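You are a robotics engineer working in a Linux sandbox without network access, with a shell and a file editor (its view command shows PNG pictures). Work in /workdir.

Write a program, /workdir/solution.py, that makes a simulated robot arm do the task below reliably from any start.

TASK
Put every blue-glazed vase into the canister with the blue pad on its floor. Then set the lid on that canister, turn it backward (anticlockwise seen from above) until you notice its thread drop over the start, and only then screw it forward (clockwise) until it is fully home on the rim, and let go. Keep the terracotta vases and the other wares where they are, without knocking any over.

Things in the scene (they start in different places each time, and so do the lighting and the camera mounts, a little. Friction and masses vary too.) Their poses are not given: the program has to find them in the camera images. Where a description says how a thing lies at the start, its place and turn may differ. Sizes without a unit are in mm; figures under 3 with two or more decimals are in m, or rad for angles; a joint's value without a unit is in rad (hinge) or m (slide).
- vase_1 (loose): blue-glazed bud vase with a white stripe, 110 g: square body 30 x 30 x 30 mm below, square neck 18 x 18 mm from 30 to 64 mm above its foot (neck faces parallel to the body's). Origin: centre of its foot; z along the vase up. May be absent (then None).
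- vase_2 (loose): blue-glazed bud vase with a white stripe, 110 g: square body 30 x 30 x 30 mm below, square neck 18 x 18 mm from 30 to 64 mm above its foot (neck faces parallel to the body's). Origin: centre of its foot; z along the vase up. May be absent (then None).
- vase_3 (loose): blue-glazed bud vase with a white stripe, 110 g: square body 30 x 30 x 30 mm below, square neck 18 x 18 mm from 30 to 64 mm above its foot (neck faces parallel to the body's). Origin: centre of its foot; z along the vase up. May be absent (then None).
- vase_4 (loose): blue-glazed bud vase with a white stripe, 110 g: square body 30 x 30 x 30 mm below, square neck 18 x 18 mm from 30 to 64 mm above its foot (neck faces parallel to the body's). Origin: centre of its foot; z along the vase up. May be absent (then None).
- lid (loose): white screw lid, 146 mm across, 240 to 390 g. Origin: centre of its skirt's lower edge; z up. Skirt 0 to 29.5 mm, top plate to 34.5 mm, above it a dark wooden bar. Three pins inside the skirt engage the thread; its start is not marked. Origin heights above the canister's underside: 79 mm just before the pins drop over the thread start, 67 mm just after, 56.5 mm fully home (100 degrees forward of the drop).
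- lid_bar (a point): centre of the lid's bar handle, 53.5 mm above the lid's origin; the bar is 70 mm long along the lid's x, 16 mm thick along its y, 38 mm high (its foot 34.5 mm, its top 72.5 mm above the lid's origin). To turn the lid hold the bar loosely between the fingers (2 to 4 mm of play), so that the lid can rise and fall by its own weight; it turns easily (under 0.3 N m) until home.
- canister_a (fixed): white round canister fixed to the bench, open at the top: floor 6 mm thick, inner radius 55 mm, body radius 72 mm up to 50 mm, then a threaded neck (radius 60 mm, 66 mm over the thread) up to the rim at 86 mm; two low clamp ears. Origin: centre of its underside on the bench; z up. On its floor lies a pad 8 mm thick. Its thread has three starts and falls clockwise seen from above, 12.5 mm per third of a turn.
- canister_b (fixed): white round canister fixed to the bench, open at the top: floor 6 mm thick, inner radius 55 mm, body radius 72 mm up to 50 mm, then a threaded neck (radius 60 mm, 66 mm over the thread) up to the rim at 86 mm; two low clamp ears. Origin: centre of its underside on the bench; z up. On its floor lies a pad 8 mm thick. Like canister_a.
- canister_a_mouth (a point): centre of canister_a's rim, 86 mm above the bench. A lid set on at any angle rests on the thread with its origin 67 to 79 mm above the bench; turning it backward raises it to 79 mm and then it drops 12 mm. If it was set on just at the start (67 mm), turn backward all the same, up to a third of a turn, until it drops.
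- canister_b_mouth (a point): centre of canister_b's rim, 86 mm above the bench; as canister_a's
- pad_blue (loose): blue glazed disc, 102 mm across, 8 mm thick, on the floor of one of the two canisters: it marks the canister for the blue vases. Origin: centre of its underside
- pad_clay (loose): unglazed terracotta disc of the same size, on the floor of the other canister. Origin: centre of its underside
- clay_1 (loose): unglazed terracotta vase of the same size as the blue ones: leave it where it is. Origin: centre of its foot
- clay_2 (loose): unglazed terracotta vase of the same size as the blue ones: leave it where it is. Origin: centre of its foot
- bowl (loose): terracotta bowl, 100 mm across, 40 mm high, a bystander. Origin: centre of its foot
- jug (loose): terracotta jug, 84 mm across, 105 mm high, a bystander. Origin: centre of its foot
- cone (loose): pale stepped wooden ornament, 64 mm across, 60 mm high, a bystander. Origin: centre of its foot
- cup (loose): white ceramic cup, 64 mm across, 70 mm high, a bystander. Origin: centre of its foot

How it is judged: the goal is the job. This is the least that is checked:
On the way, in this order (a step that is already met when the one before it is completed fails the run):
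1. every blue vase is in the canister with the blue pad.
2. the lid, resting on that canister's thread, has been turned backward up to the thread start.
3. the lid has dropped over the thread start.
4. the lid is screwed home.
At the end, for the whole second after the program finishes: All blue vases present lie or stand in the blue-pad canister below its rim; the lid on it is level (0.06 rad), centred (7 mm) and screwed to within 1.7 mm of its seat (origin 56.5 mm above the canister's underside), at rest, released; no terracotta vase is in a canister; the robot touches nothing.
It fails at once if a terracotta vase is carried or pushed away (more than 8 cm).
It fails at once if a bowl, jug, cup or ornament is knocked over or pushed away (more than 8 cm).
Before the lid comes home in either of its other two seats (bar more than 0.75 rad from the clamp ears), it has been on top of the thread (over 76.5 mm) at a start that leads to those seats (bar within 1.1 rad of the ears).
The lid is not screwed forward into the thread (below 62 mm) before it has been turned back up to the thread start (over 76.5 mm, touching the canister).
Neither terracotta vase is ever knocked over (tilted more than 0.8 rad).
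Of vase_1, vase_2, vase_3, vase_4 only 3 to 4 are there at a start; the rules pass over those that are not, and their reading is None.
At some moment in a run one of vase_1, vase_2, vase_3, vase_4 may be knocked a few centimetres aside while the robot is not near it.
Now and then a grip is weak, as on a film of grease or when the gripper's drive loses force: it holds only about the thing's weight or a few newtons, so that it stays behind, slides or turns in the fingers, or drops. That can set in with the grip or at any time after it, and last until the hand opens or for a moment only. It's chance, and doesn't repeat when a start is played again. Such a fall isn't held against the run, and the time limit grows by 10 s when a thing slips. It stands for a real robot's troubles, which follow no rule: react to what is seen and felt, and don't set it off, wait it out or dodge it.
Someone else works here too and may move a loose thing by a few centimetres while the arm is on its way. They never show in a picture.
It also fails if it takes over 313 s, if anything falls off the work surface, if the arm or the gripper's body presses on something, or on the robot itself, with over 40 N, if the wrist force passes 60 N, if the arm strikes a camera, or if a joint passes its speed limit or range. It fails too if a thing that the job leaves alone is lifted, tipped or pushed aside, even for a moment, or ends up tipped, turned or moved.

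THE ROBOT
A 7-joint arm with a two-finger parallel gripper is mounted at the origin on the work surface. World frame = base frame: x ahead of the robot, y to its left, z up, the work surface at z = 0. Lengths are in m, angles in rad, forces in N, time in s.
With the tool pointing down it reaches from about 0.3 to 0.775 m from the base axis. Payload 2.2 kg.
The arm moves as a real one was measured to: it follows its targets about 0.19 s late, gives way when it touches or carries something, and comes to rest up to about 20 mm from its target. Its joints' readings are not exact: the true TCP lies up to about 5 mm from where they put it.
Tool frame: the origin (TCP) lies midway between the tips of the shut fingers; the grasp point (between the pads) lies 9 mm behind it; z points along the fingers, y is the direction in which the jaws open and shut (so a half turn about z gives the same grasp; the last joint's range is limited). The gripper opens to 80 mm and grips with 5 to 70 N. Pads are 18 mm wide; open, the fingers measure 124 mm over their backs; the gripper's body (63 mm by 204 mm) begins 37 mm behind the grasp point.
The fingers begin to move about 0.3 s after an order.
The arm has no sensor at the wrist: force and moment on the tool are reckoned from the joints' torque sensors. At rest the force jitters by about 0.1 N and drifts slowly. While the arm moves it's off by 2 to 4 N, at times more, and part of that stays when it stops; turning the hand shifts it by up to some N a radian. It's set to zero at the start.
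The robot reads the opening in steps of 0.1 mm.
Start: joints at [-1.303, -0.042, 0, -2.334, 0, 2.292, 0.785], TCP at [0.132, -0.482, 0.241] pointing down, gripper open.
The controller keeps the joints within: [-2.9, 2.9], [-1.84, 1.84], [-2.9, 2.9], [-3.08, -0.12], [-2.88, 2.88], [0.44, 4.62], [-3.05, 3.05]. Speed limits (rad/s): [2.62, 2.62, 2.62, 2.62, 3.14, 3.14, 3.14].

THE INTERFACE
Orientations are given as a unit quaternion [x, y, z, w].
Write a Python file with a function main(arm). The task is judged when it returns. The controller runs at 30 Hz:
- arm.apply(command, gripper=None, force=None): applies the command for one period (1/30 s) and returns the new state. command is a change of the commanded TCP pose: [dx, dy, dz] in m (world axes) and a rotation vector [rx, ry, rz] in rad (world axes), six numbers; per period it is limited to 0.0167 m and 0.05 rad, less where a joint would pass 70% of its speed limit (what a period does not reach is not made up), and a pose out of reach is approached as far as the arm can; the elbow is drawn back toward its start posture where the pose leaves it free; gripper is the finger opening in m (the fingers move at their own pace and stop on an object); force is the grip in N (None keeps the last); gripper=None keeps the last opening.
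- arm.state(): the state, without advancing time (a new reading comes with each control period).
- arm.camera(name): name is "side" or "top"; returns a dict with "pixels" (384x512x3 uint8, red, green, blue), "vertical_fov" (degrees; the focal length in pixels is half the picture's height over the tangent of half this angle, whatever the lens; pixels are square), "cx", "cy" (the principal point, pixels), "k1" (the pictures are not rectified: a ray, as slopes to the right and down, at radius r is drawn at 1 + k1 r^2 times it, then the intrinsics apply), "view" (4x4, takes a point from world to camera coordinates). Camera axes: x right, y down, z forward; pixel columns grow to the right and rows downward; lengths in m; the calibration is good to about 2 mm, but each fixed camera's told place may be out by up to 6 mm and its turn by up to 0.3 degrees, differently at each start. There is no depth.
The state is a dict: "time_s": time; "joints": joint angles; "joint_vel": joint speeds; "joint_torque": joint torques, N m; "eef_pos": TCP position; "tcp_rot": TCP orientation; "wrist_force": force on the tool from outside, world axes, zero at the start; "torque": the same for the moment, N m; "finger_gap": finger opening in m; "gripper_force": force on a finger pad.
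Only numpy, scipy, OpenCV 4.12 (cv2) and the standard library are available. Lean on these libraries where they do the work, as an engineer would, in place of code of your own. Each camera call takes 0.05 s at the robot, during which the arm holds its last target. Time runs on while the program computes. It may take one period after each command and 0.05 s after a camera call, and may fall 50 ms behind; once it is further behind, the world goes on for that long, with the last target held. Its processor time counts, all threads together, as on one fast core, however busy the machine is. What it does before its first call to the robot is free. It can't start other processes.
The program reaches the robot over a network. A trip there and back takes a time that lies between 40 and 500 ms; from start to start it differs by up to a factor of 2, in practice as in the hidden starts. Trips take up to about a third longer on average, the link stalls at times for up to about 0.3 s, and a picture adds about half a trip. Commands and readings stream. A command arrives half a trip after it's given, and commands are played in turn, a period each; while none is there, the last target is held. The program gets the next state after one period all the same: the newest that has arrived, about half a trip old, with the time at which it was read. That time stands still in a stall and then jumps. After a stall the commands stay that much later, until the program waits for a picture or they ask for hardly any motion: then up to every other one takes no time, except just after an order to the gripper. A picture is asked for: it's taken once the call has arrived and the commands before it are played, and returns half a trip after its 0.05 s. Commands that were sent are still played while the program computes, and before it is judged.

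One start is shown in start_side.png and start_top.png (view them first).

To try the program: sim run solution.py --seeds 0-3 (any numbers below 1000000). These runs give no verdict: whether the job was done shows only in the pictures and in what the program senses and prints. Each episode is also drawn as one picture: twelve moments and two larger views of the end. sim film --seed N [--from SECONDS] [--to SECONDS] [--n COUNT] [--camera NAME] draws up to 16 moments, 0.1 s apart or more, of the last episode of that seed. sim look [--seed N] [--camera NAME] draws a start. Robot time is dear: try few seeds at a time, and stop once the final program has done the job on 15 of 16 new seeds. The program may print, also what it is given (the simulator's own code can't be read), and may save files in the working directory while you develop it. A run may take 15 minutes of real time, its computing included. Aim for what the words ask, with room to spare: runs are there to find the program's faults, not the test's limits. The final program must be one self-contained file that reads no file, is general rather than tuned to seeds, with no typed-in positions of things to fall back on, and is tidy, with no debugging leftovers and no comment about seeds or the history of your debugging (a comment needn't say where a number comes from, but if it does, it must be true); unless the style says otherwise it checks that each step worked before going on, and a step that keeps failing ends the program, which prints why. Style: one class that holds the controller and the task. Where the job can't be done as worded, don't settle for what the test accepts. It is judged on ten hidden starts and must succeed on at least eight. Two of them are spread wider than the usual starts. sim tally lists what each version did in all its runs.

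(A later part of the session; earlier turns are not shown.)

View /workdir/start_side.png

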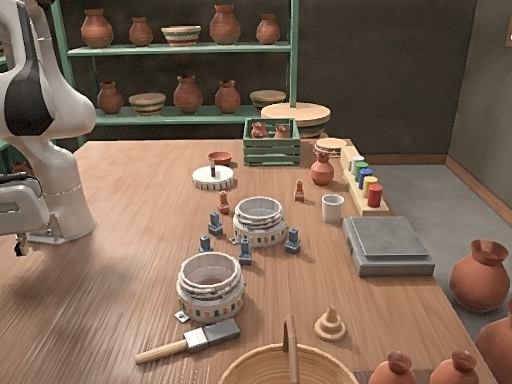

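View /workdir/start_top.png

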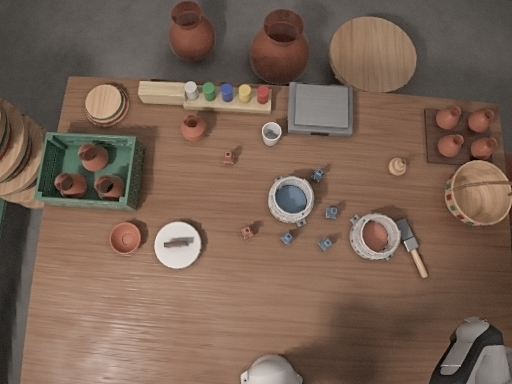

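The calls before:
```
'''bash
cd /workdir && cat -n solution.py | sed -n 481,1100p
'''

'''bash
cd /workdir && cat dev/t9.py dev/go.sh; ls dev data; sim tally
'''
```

```text
   481	        return self.state["eef_pos"][2]
   482	
   483	    def set_jaws(self, gap, force):
   484	        """Order an opening and wait for the fingers to stop; returns the opening reached."""
   485	        self.gap, self.force = gap, force
   486	        before = self.state["finger_gap"]
   487	        self.wait(1.6, lambda: abs(self.state["finger_gap"] - before) > 0.001)
   488	        self.wait(2.0, lambda: np.ptp([r["finger_gap"] for r in self.readings]) < 0.0003
   489	                  and self.state["time_s"] > self.readings[0]["time_s"] + 0.15)
   490	        return self.state["finger_gap"]
   491	
   492	    def picture(self, name):
   493	        view = develop(self.arm.camera(name))
   494	        self.state = self.arm.state()
   495	        return view
   496	
   497	    def handy_yaw(self, xy, yaw, period):
   498	        """Of the equivalent yaws, the one nearest the hand's that keeps the last joint well in range."""
   499	        near = np.clip(self.goal[3], bearing(xy) - 0.4, bearing(xy) + 1.9)
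   500	        return near + wrap(yaw - near, period)
   501	
   502	    def go_over(self, xy, yaw, z=HOVER_Z, tolerance=0.0012):
   503	        self.move(xy, TRAVEL_Z, yaw)
   504	        self.move(z=z, speed=0.11)
   505	        self.settle(tolerance, sink=0.006)
   506	
   507	    def rise(self):
   508	        self.move(z=max(TRAVEL_Z, self.goal[2]), speed=0.16)
   509	
   510	    def look(self):
   511	        """Clear the view and take both pictures."""
   512	        if distance(self.goal[:2], LOOKOUT[0]) > 0.01:
   513	            self.left_at = self.state["eef_pos"][:2]
   514	            if self.goal[2] < TRAVEL_Z - 0.005:
   515	                self.rise()
   516	            self.move(LOOKOUT[0], LOOKOUT[1], self.handy_yaw(LOOKOUT[0], LOOKOUT[2], np.pi))
   517	        self.wait(0.3)
   518	        self.top, self.side = self.picture("top"), self.picture("side")
   519	
   520	    # ------------------------------------------------------------ calibration
   521	
   522	    def find_canisters(self):
   523	        for _ in range(TRIES):
   524	            self.top = self.picture("top")
   525	            found = find_rounds(self.top)
   526	            if "blue" in found and "clay" in found:
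   527	                self.seen = np.array([found["blue"], found["clay"]])
   528	                return
   529	            self.look()
   530	        raise RuntimeError("cannot see both canisters")
   531	
   532	    def roomy_yaw(self, seen, radius, turns):
   533	        """The yaw at which a set of hand poses round a canister's axis best clears its neighbours."""
   534	        clutter = clutter_plan(self.top) * (distance(BENCH, seen) > 0.085)
   535	        return min(np.arange(12) * np.pi / 12, key=lambda yaw: sum(
   536	            crowding(clutter, seen + radius * heading(turn), turn, 0)[1] for turn in yaw + turns))
   537	
   538	    def feel_centre(self, seen, xy):
   539	        """Spread the fingers in a canister, two ways at right angles, so that its bore centres the hand.
   540	
   541	        Returns the centre, or None if it cannot be felt.
   542	        """
   543	        middle = self.roomy_yaw(seen, 0, np.linspace(-1, 1, 5) * np.pi / 4)
   544	        middle = bearing(xy) + 0.5 + wrap(middle - bearing(xy) - 0.5, np.pi)
   545	        yaws = sorted([middle - np.pi / 4, middle + np.pi / 4], key=lambda yaw: abs(yaw - self.goal[3]))
   546	        self.gap, self.force = 0.020, 20
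   547	        self.go_over(xy, yaws[0], tolerance=0.004)
   548	        if self.lower(DEEPEST_Z, speed=0.05) > DEEPEST_Z + 0.008:
   549	            self.rise()
   550	            return None
   551	        for attempt in range(2 * TRIES):
   552	            yaw = yaws[attempt % 2]
   553	            self.move(xy, yaw=yaw)
   554	            self.settle(0.002, 1.0)
   555	            self.servo = False
   556	            gap = self.set_jaws(0.08, 25)
   557	            tip, axis = self.state["eef_pos"], Rotation.from_quat(self.state["tcp_rot"]).apply([0, 0, 1])
   558	            across = heading(yaw + np.pi / 2)
   559	            shift = ((tip + axis * (RIM - tip[2]) / axis[2])[:2] - xy) @ across
   560	            xy = xy + shift * across
   561	            self.set_jaws(0.040, 20)
   562	            self.servo = True
   563	            # A large shift means that the previous spread was far from the diameter.
   564	            if attempt > 0 and abs(shift) < 0.005 and 0.054 < gap < 0.068:
   565	                self.rise()
   566	                return xy
   567	        self.rise()
   568	        return None
   569	
   570	    def calibrate(self):
   571	        self.find_canisters()
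   572	        offsets = {}
   573	        for index in np.argsort(distance(self.seen, self.goal[:2])):
   574	            centre = self.feel_centre(self.seen[index], self.seen[index] + next(iter(offsets.values()), 0))
   575	            if centre is None:
   576	                self.report(f"cannot feel the centre of the canister at {self.seen[index].round(3)}")
   577	            else:
   578	                offsets[index] = centre - self.seen[index]
   579	        if not offsets:
   580	            raise RuntimeError("cannot tie the camera to the arm")
   581	        self.felt = self.seen + [offsets.get(index, offsets.get(1 - index)) for index in (0, 1)]
   582	        self.report(f"canisters felt {np.round((self.felt - self.seen) * 1000, 1).tolist()} mm from where they are seen")
   583	
   584	    def to_arm(self, xy):
   585	        """A place in the top picture in the arm's coordinates: a shift, and a cautiously fitted turn and scale."""
   586	        seen, felt, point = (np.dot(p, [1, 1j]) for p in (self.seen, self.felt, xy))
   587	        arms, errors = seen - seen.mean(), felt - seen
   588	        gain = np.vdot(arms, errors) / (np.vdot(arms, arms) + 0.2 ** 2)
   589	        point += errors.mean() + gain * (point - seen.mean())
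   590	        return np.array([point.real, point.imag])
   591	
   592	    # ------------------------------------------------------------ carrying
   593	
   594	    def holds(self, width):
   595	        return abs(self.state["finger_gap"] - width) < 0.005
   596	
   597	    def grip_and_lift(self, width, z=None):
   598	        """Shut the fingers on a thing of that width and lift it; False if it does not come along."""
   599	        opening, start = self.gap, self.goal[2]
   600	        z = z or TRAVEL_Z + max(start - BAR_GRIP_Z, 0)
   601	
   602	        def weak():
   603	            return not self.holds(width) or self.state["gripper_force"] < 0.7 * GRIP_FORCE
   604	
   605	        for _ in range(3):
   606	            self.set_jaws(0.0, GRIP_FORCE)
   607	            self.grip_z = self.state["eef_pos"][2]
   608	            if not weak() and self.move(z=z, speed=0.11, stop=weak):
   609	                return True
   610	            self.report(f"poor grip: {self.state['finger_gap'] * 1000:.1f} mm, {self.state['gripper_force']:.0f} N")
   611	            if self.holds(width) and self.goal[2] > start + 0.002:
   612	                self.wait(0.3)
   613	                self.lower(start, speed=0.07, until=lambda: not self.holds(width))
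   614	            still_there = self.holds(width)
   615	            self.set_jaws(opening, 20)
   616	            if not (still_there and self.reach_down(start)):
   617	                break
   618	        return False
   619	
   620	    def approach(self, seen, yaw, z, width, radius):
   621	        """Bring the opened fingers over a thing; False if it has moved since the last look."""
   622	        xy = self.to_arm(seen)
   623	        self.gap, self.force = min(width + 0.020, 0.08), 20
   624	        self.go_over(xy, self.handy_yaw(xy, yaw, np.pi), max(HOVER_Z, z + 0.05))
   625	        confirmed = self.doubted is not None and distance(self.doubted, seen) < 0.004
   626	        if not confirmed and has_changed(self.side, self.picture("side"), seen, radius):
   627	            self.report("something has moved since the last look")
   628	            self.doubted = seen
   629	            return False
   630	        return True
   631	
   632	    def reach_down(self, z):
   633	        blocked = self.lower(z, limit=4.5) > z + 0.006
   634	        if blocked:
   635	            self.report("the hand is blocked on its way down")
   636	        return not blocked
   637	
   638	    def carry(self, xy, yaw, z, width, speed):
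   639	        """Carry the load to xy, over free bench as far as may be, and down to z; False if it is lost."""
   640	        clutter = np.minimum(clutter_plan(self.top), 1) + 3 * (distance(BENCH[..., None, :], self.seen).min(-1) < 0.08)
   641	        clutter = ring_mean(clutter.astype(np.float32), 0, 0.03)
   642	        start = self.goal[:2]
   643	
   644	        def cost(bow):
   645	            path = curve(start, xy, bow, np.linspace(0, 1, 30))
   646	            radius = np.linalg.norm(path, axis=1)
   647	            outside = max(min(0.34, radius[0]) - radius.min(), radius.max() - max(0.72, radius[0], radius[-1]), 0)
   648	            return (plan_at(clutter, path[1:]) + 0.5) @ distance(path[1:], path[:-1]) + 100 * outside
   649	
   650	        def lost():
   651	            return not self.holds(width)
   652	
   653	        bow = min(np.linspace(-0.16, 0.16, 9)[:, None] * heading(bearing(xy - start) + np.pi / 2), key=cost)
   654	        if self.move(xy, yaw=yaw, speed=speed, bow=bow, stop=lost) and self.move(z=z, speed=0.08, stop=lost):
   655	            self.settle(sink=0.006)
   656	        if lost():
   657	            self.report("the load slipped out of the fingers")
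   658	        return not lost()
   659	
   660	    def set_aside(self, z, width):
   661	        """Put the load down on the nearest free bench, from where it can be picked up properly."""
   662	        clutter = ndimage.binary_opening(clutter_plan(self.top) > 0.5, iterations=2)
   663	        room = np.minimum(ndimage.distance_transform_edt(~clutter) * CELL, 0.125)
   664	        radius = np.linalg.norm(BENCH, axis=-1)
   665	        usable = (BENCH[..., 0] > 0.33) & (radius < 0.68) & (BENCH[..., 1] > -0.7 * BENCH[..., 0])
   666	        cost = np.where(usable, distance(BENCH, self.goal[:2]) - 30 * room, np.inf)
   667	        xy = self.to_arm(BENCH.reshape(-1, 2)[np.argmin(cost)])
   668	        if self.carry(xy, self.handy_yaw(xy, self.goal[3], np.pi), z + 0.05, width, 0.22):
   669	            self.lower(z, limit=7)
   670	        self.set_jaws(min(width + 0.03, 0.08), 20)
   671	
   672	    # ------------------------------------------------------------ vases
   673	
   674	    def survey(self):
   675	        self.look()
   676	        return find_vases(self.top, self.seen, find_rounds(self.top).get("lid"))
   677	
   678	    def plan_slots(self, vases):
   679	        """Four places round the wall, the far ones first so that no load passes over a vase; then the middle."""
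   680	        quarters = np.arange(4) * np.pi / 2
   681	        angles = self.roomy_yaw(self.seen[0], SLOT_RADIUS, quarters) + quarters
   682	        towards = np.mean([vase.xy for vase in vases], 0) - self.seen[0]
   683	        self.slots = [(angle, SLOT_RADIUS) for angle in sorted(angles, key=lambda angle: heading(angle) @ towards)]
   684	        self.slots.append((angles[0], 0.0))
   685	
   686	    def plan_grip(self, vase):
   687	        """The least crowded way to grip a vase, as (cost, place, yaw, height, width)."""
   688	        clutter = clutter_plan(self.top, vase)
   689	        if vase.lying:
   690	            along = heading(vase.yaw)
   691	            grips = [(0.0, vase.xy + BODY_GRIP_SHIFT * along, vase.yaw, BODY_GRIP_Z, VASE_BODY),
   692	                     (0.1, vase.xy + (VASE_HEIGHT - VASE_BODY) / 2 * along, vase.yaw + np.pi / 2, 0.014, VASE_HEIGHT)]
   693	        else:
   694	            grips = [(0.0, vase.xy, vase.yaw + turn, NECK_GRIP_Z, VASE_NECK) for turn in (0, np.pi / 2)]
   695	        weights = (3, 4) if vase.lying else (3, 0.5)  # at a lying vase the gripper's body comes low as well
   696	        return min(((cost + np.dot(weights, crowding(clutter, xy, yaw, width + 0.02)), xy, yaw, vase.floor + z, width)
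   697	                    for cost, xy, yaw, z, width in grips), key=lambda grip: grip[0])
   698	
   699	    def stow(self, neck, z, width):
   700	        """Set the held vase down in a free slot.  neck: a lying vase's heading from the hand's yaw, else None."""
   701	        for slot in list(self.slots):
   702	            angle, radius = slot
   703	            if neck is None:
   704	                yaw = self.handy_yaw(self.felt[0], angle, np.pi)
   705	            else:  # the neck points at the canister's axis
   706	                middle = bearing(self.felt[0]) + np.pi / 4
   707	                yaw = middle + wrap(angle + np.pi - neck - middle, 2 * np.pi)
   708	                radius -= BODY_GRIP_SHIFT
   709	                if abs(yaw - middle) > 2.8 and len(self.slots) > 2:
   710	                    continue
   711	            entry, place = (self.felt[0] + r * heading(angle) for r in (0.88 * radius, radius))
   712	            # In the middle, the last resort, the fingers must stay above the other vases.
   713	            rest = max(z + PAD_TOP, DEEPEST_Z) if radius > 0 else PAD_TOP + VASE_HEIGHT + 0.004
   714	            if not self.carry(entry, yaw, RIM + 0.016 + z, width, 0.24):
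   715	                if distance(self.state["eef_pos"][:2], entry) < 0.02:
   716	                    self.slots.remove(slot)
   717	                return
   718	            short = self.lower(rest - 0.002, place) - rest
   719	            # A vase that has slid down in the fingers arrives early, but by less than the length gripped.
   720	            if short < (0.014 if radius > 0 else 0.006) or not self.holds(width):
   721	                self.slots.remove(slot)
   722	                self.set_jaws(width + 0.005, 20)
   723	                self.move(entry, RIM + 0.02, speed=0.08)
   724	                self.report("a vase is in the canister")
   725	                return
   726	            self.report(f"the vase is blocked {short * 1000:.0f} mm above its place")
   727	            self.slots.append(self.slots.pop(self.slots.index(slot)))
   728	            self.move(entry, RIM + 0.016 + z, speed=0.08)
   729	        raise RuntimeError("no room for the vase in the canister")
   730	
   731	    def pack_vases(self):
   732	        vases, failures = self.survey(), 0
   733	        self.report(f"{len(vases)} blue vases")
   734	        if not vases:
   735	            raise RuntimeError("cannot see any blue vase")
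   736	        self.plan_slots(vases)
   737	        while vases:
   738	            if failures > TRIES:
   739	                raise RuntimeError(f"cannot get the last {len(vases)} vase(s) into the canister")
   740	            vase, (_, xy, yaw, z, width) = min(((v, self.plan_grip(v)) for v in vases),
   741	                                               key=lambda plan: 10 * plan[0].lying + plan[1][0])
   742	            radius = 0.035 if vase.lying else 0.02
   743	            if self.approach(xy, yaw, z, width, radius) and self.reach_down(z) and self.grip_and_lift(width):
   744	                if width == VASE_HEIGHT:
   745	                    self.set_aside(z - vase.floor, width)
   746	                else:
   747	                    self.stow(vase.yaw - self.goal[3] if vase.lying else None, z - vase.floor, width)
   748	            left, vases = len(vases), self.survey()
   749	            failures = 0 if len(vases) < left else failures + 1
   750	        self.report("no blue vase is left outside")
   751	
   752	    # ------------------------------------------------------------ lid
   753	
   754	    def lift_lid_away(self):
   755	        """Take the bar that is between the open fingers, unscrew the lid if need be, and lay it on the bench."""
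   756	        if not self.grip_and_lift(BAR_WIDTH, self.goal[2] + 0.004):
   757	            return
   758	        hanging = self.mean("wrist_force")[2]
   759	        while not self.move(z=0.20, speed=0.05, stop=lambda: self.state["wrist_force"][2] < hanging - 12):
   760	            self.move(z=self.state["eef_pos"][2] + 0.008)
   761	            if self.state["joints"][6] < -2.3:
   762	                self.set_jaws(0.05, 20)
   763	                self.report("the lid is stuck")
   764	                return
   765	            self.move(z=self.goal[2] + 0.003, yaw=self.goal[3] + 0.6, spin=0.5)
   766	        self.set_aside(0.036, BAR_WIDTH)
   767	
   768	    def rescue_lid(self, bar):
   769	        """Feel for the bar of a lid that has fallen on a canister or leans on something, and lay the lid flat."""
   770	        self.report("the lid does not lie flat on the bench")
   771	        z = np.interp(distance(bar, self.seen).min(), [0.06, 0.15], [0.14, 0.07])
   772	        eye = self.top.eye
   773	        seen = eye[:2] + (bar - eye[:2]) * (eye[2] - z) / (eye[2] - 0.06)
   774	        xy = self.to_arm(seen)
   775	        self.gap, self.force = 0.05, 20
   776	        self.move(xy, 0.20, self.handy_yaw(xy, bar_angle(self.top, seen, z - 0.06), np.pi))
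   777	        self.settle(0.003)
   778	        self.move(z=self.lower(0.045, limit=4) + 0.004, speed=0.03)
   779	        self.lift_lid_away()
   780	
   781	    def pick_lid(self, seen):
   782	        """Centre the lid by squeezing its bar end to end, then grip the bar across and lift it."""
   783	        angle = bar_angle(self.top, seen, 0)
   784	        tall = (clutter_plan(self.top) > 2).astype(np.float32)
   785	        z = BAR_GRIP_Z + 0.010 * (crowding(tall, seen, angle, 0)[1] > 0.01)  # the body must clear a tall neighbour
   786	        if not self.approach(seen, angle + np.pi / 2, z, BAR_LENGTH, LID_RADIUS):
   787	            return False
   788	        xy = self.goal[:2]
   789	        if self.reach_down(0.062):
   790	            if abs(self.set_jaws(0.0, 30) - BAR_LENGTH) < 0.003:
   791	                xy = self.state["eef_pos"][:2]
   792	            self.set_jaws(0.08, 30)
   793	        self.move(z=0.09, speed=0.1)
   794	        self.gap = BAR_WIDTH + 0.024
   795	        self.move(xy, yaw=self.handy_yaw(xy, angle, np.pi))
   796	        self.settle(0.001, sink=0.004)
   797	        return self.reach_down(z) and self.grip_and_lift(BAR_WIDTH)
   798	
   799	    def fetch_lid(self):
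   800	        """Pick the lid up from the bench; False if it is not in the hand."""
   801	        seen = find_rounds(self.top).get("lid")
   802	        if seen is not None and distance(seen, self.seen).min() > 0.138:
   803	            return self.pick_lid(seen)
   804	        bar = find_bar(self.top, 0.06, self.left_at)
   805	        if bar is None:
   806	            self.report("cannot see the lid")
   807	        else:
   808	            self.rescue_lid(bar)
   809	        return False
   810	
   811	    def set_lid_on(self):
   812	        """Rest the held lid on the thread and loosen the grip; False if it is lost on the way."""
   813	        centre = self.felt[0]
   814	        yaw = bearing(centre) + 0.3  # leaves the last joint room for both turns
   815	        if not self.carry(centre, yaw, self.grip_z + RIM + 0.016, BAR_WIDTH, 0.2):
   816	            return False
   817	        held = self.state["eef_pos"][2] - self.grip_z
   818	        self.bias = lid_height(self.picture("side"), centre, held - 0.025, held + 0.015) - held
   819	        self.move(z=self.grip_z + RIM + 0.004, speed=0.02)
   820	        self.settle(seconds=2.0, sink=0.003)
   821	        shifts = [0.0035 * heading(yaw + quarter * np.pi / 2) for quarter in range(4)] + [np.zeros(2)]
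   822	        while True:
   823	            rest = self.lower(self.grip_z + THREAD_LOW - 0.004, speed=0.02, limit=4.5) - self.grip_z
   824	            if not self.holds(BAR_WIDTH):
   825	                self.report("the lid slipped out of the fingers")
   826	                return False
   827	            self.report(f"the lid rests {rest * 1000:.0f} mm high")
   828	            caught = rest > THREAD_TOP + 0.002 and shifts  # off centre, the skirt lands on the thread
   829	            too_near = rest > SWEEP_FROM + 0.001 and self.goal[3] > yaw - 0.1  # no run-up to the thread start
   830	            if not (caught or too_near):
   831	                break
   832	            self.move(z=self.goal[2] + 0.010, speed=0.03)
   833	            if caught:
   834	                self.move(centre + shifts.pop(0))
   835	            else:
   836	                self.move(yaw=yaw - 0.9)
   837	            self.settle(seconds=1.5)
   838	        self.set_jaws(LOOSE_GAP, GRIP_FORCE)
   839	        self.move(centre)
   840	        return True
   841	
   842	    def watch_lid(self):
   843	        """The lid's height on the canister, by the side camera."""
   844	        self.wait(0.25)
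   845	        low, high = THREAD_HOME - 0.010 + self.bias, THREAD_TOP + 0.016 + self.bias
   846	        return lid_height(self.picture("side"), self.felt[0], low, high) - self.bias
   847	
   848	    def bar_pries(self):
   849	        return self.state["finger_gap"] > LOOSE_GAP + 0.003
   850	
   851	    def renew_hold(self):
   852	        """Open and shut the fingers if the bar has forced them apart."""
   853	        if self.bar_pries():
   854	            self.report("the bar has turned in the fingers")
   855	            self.set_jaws(self.state["finger_gap"] + 0.012, GRIP_FORCE)
   856	            self.set_jaws(LOOSE_GAP, GRIP_FORCE)
   857	
   858	    def unwind_wrist(self, gap):
   859	        """Let go of the bar, give the hand half a turn towards the middle of its range, and close to gap."""
   860	        turn = np.pi * np.sign(self.state["joints"][6])
   861	        self.set_jaws(0.08, GRIP_FORCE)
   862	        self.move(yaw=self.goal[3] + turn)
   863	        self.settle(0.002, 1.5)
   864	        self.set_jaws(gap, GRIP_FORCE)
   865	        return turn
   866	
   867	    def push_back(self, angle):
   868	        """Turn the lid briskly backward and ease off, so that it lies free again; False if it jams.
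   869	
   870	        While it is being turned the bar sticks to the pads, so the hand climbs with the thread.
   871	        """
   872	        start, ease, jammed = self.goal, 0.10, False
   873	        for turn in np.linspace(0, angle + ease, int(np.ceil((angle + ease) / 0.045)) + 1)[1:]:
   874	            self.goal = start + [0, 0, min(SLOPE * turn, 0.004), turn]
   875	            self.tick()
   876	            jammed = self.state["gripper_force"] > 45
   877	            if jammed:
   878	                break
   879	        self.wait(0.15)
   880	        self.move(yaw=self.goal[3] - ease - 0.3 * jammed)
   881	        self.renew_hold()
   882	        return not jammed
   883	
   884	    def turn_back(self):
   885	        """Turn the lid backward until it is seen to have dropped; returns its height then, or None.
   886	
   887	        The three pins reach their starts a few degrees apart, and a lid that lingers there tips and
   888	        cross-threads.  So it is led up the thread in steps and over the start in one sweep.
   889	        """
   890	        heights, dropped = [self.watch_lid()], False
   891	        self.move(z=np.clip(heights[0], THREAD_LOW, THREAD_TOP) + BAR_TURN_Z, speed=0.03)
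   892	        self.settle(0.002, 1.5)
   893	        turned = 0.0
   894	        while not dropped and turned < 4.0:
   895	            to_go = SWEEP_FROM - heights[-1]
   896	            angle = SWEEP if to_go < 0.001 else min(to_go / SLOPE, 0.35)
   897	            turned += angle
   898	            if self.state["joints"][6] - angle < -WRIST_RANGE:
   899	                self.unwind_wrist(LOOSE_GAP)
   900	            if not self.push_back(angle):
   901	                break
   902	            heights.append(self.watch_lid())
   903	            dropped = heights[-1] < heights[-2] - 0.0025
   904	            if dropped and angle < SWEEP:  # sooner than foreseen: take all three pins past
   905	                dropped = self.push_back(0.3)
   906	                heights.append(self.watch_lid())
   907	        self.report(f"the lid {'dropped' if dropped else 'did not drop'}; heights in mm: "
   908	                    + " ".join(f"{height * 1000:.1f}" for height in heights))
   909	        return heights[-1] if dropped else None
   910	
   911	    def screw_home(self, height):
   912	        """Turn the lid forward until it resists, let go, and check that it has gone down the whole thread."""
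   913	        start, above_home = self.goal[3], np.clip(height, THREAD_LOW, THREAD_LOW + 0.005) - THREAD_HOME
   914	        play = 0.6
   915	
   916	        def follow(turn):
   917	            return THREAD_HOME + BAR_TURN_Z + max(above_home - SLOPE * max(turn - play, 0), 0)
   918	
   919	        def resists():
   920	            return self.state["gripper_force"] > 25
   921	
   922	        self.move(z=follow(0), speed=0.03)
   923	        self.settle(0.002, 1.5)
   924	        def wrist_spent():
   925	            return self.state["joints"][6] > WRIST_RANGE
   926	
   927	        for _ in range(TRIES):
   928	            while not (resists() or self.bar_pries() or wrist_spent() or start - self.goal[3] > 4.5):
   929	                turn = start - self.goal[3]
   930	                turn += PERIOD * (0.45 if turn < 0.3 + above_home / SLOPE else 0.2)
   931	                self.goal = np.r_[self.goal[:2], follow(turn), start - turn]
   932	                self.tick()
   933	            tight, turn = resists(), start - self.goal[3] + self.error(self.goal)[5]
   934	            spent = wrist_spent()
   935	            self.move(yaw=start - turn + 0.06)
   936	            if tight or not (spent or self.bar_pries()):
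   937	                break
   938	            if spent:
   939	                start += self.unwind_wrist(LOOSE_GAP)
   940	            self.renew_hold()
   941	        self.set_jaws(0.04, 20)
   942	        descent = height - self.watch_lid()
   943	        self.report(f"{'tight' if tight else 'still loose'} after {np.degrees(turn):.0f} degrees of the hand, "
   944	                    f"{descent * 1000:.1f} mm lower")
   945	        return tight and turn > 2.4 and descent > 0.007
   946	
   947	    def close_canister(self):
   948	        for _ in range(TRIES + 2):
   949	            if self.fetch_lid() and self.set_lid_on():
   950	                height = self.turn_back()
   951	                if height is not None and self.screw_home(height):
   952	                    self.rise()
   953	                    return
   954	                if self.state["joints"][6] < -0.5:
   955	                    self.unwind_wrist(0.04)
   956	                else:
   957	                    self.set_jaws(0.04, 20)
   958	                self.lift_lid_away()
   959	            self.look()
   960	        raise RuntimeError("cannot screw the lid on")
   961	
   962	    def run(self):
   963	        self.calibrate()
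   964	        self.pack_vases()
   965	        self.close_canister()
   966	        self.report("done: the lid is home")
   967	
   968	
   969	def main(arm):
   970	    cv2.setNumThreads(1)
   971	    packer = VasePacker(arm)
   972	    try:
   973	        packer.run()
   974	    except RuntimeError as reason:
   975	        packer.report(f"stopped: {reason}")
```

```text
import sys,pickle,time,glob; sys.path[:0]=['.']
from solution import *
import io,contextlib
def f(fn):
    d=pickle.load(open(fn,'rb')); shots=[d['top']] if isinstance(d,dict) else [p[4] for p in d[1] if p[1]=='top'][:8]
    out=fn[5:-4]+':'; r0=None
    for c in shots:
        v=develop(c); r=find_rounds(v); r0=r0 or r; t0=time.time()
        vs=find_vases(v,np.array([r0['blue'],r0['clay']]),r.get('lid')); b=io.StringIO()
        if 'lid' in r:
            with contextlib.redirect_stdout(b): bar_angle(v,r['lid'],0)
        out+=' ['+' '.join(('L' if x.lying else '')+str(getattr(x,'ratio','s')) for x in vs)+' '+b.getvalue()[3:]+']'
    return out
from multiprocessing import Pool
for x in Pool(4).map(f,sys.argv[1:]): print(x)
#!/bin/bash
# go.sh seeds prefix [extra.py]
cd /workdir; cat solution.py dev/wrap.py $3 > dev/cur.py; dev/run.sh dev/cur.py $1 $2
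data:
a_1.pkl
a_2.pkl
a_3.pkl
a_4.pkl
b_21.pkl
b_24.pkl
b_32.pkl
b_35.pkl
c_100.pkl
c_101.pkl
c_102.pkl
c_103.pkl
cap_0.pkl
cap_1.pkl
cap_10.pkl
cap_11.pkl
cap_12.pkl
cap_13.pkl
cap_14.pkl
cap_15.pkl
cap_16.pkl
cap_17.pkl
cap_18.pkl
cap_19.pkl
cap_2.pkl
cap_20.pkl
cap_21.pkl
cap_22.pkl
cap_23.pkl
cap_24.pkl
cap_25.pkl
cap_26.pkl
cap_27.pkl
cap_28.pkl
cap_29.pkl
cap_3.pkl
cap_30.pkl
cap_31.pkl
cap_32.pkl
cap_33.pkl
cap_34.pkl
cap_35.pkl
cap_36.pkl
cap_37.pkl
cap_38.pkl
cap_39.pkl
cap_4.pkl
cap_40.pkl
cap_41.pkl
cap_42.pkl
cap_43.pkl
cap_44.pkl
cap_45.pkl
cap_46.pkl
cap_47.pkl
cap_5.pkl
cap_6.pkl
cap_7.pkl
cap_8.pkl
cap_9.pkl
d_101.pkl
d_103.pkl
dyn2_1.pkl
dyn_0.pkl
e_105.pkl
e_106.pkl
e_107.pkl
f_108.pkl
f_109.pkl
g_110.pkl
g_111.pkl
g_112.pkl
g_113.pkl
t_2.pkl
t_4.pkl
v1_0.pkl

dev:
cap.py
ctl.py
cur.py
dyn.py
dyn2.py
fake.py
fit.py
go.sh
kin.py
run.sh
show.py
t1.py
t2.py
t3.py
t4.py
t5.py
t6.py
t7.py
t8.py
t9.py
tops.py
trk.py
v1.py
vis.py
vis0.py
wrap.py
x_delay.py
x_drop.py
x_ldrop.py
x_tol.py
x_vdrop.py
versions 1-1: 2 runs
version 2, dev/cap.py: 48 runs, on seeds 0-47; peak wrist force 0 N, highest fall 0 mm, largest shift of a thing to be left alone 0 mm
version 3, dev/dyn.py: 1 runs, on seeds 0; peak wrist force 1 N, highest fall 0 mm, largest shift of a thing to be left alone 0 mm
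version 4, dev/dyn2.py: 1 runs, on seeds 1; peak wrist force 1 N, highest fall 0 mm, largest shift of a thing to be left alone 0 mm
version 5, dev/v1.py: 1 runs, on seeds 0; peak wrist force 20 N, highest fall 0 mm, largest shift of a thing to be left alone 0 mm
version 6, dev/cur.py: 4 runs, on seeds 1-4; peak wrist force 23 N, highest fall 1 mm, largest shift of a thing to be left alone 0 mm
version 7, dev/cur.py: 2 runs, on seeds 2,4; peak wrist force 16 N, highest fall 0 mm, largest shift of a thing to be left alone 0 mm
version 8, dev/cur.py: 4 runs, on seeds 21,24,32,35; peak wrist force 19 N, highest fall 5 mm, largest shift of a thing to be left alone 0 mm
version 9, dev/cur.py: 4 runs, on seeds 100-103; peak wrist force 18 N, highest fall 14 mm, largest shift of a thing to be left alone 0 mm
version 10, dev/cur.py: 2 runs, on seeds 101,103; peak wrist force 13 N, highest fall 3 mm, largest shift of a thing to be left alone 0 mm
version 11, dev/cur.py: 4 runs, on seeds 104-107; peak wrist force 52 N, highest fall 97 mm, largest shift of a thing to be left alone 0 mm
version 12, dev/cur.py: 2 runs, on seeds 108-109; peak wrist force 15 N, highest fall 8 mm, largest shift of a thing to be left alone 0 mm
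version 13, dev/cur.py: 4 runs, on seeds 110-113; peak wrist force 31 N, highest fall 25 mm, largest shift of a thing to be left alone 0 mm
The program as it stands hasn't run.
```

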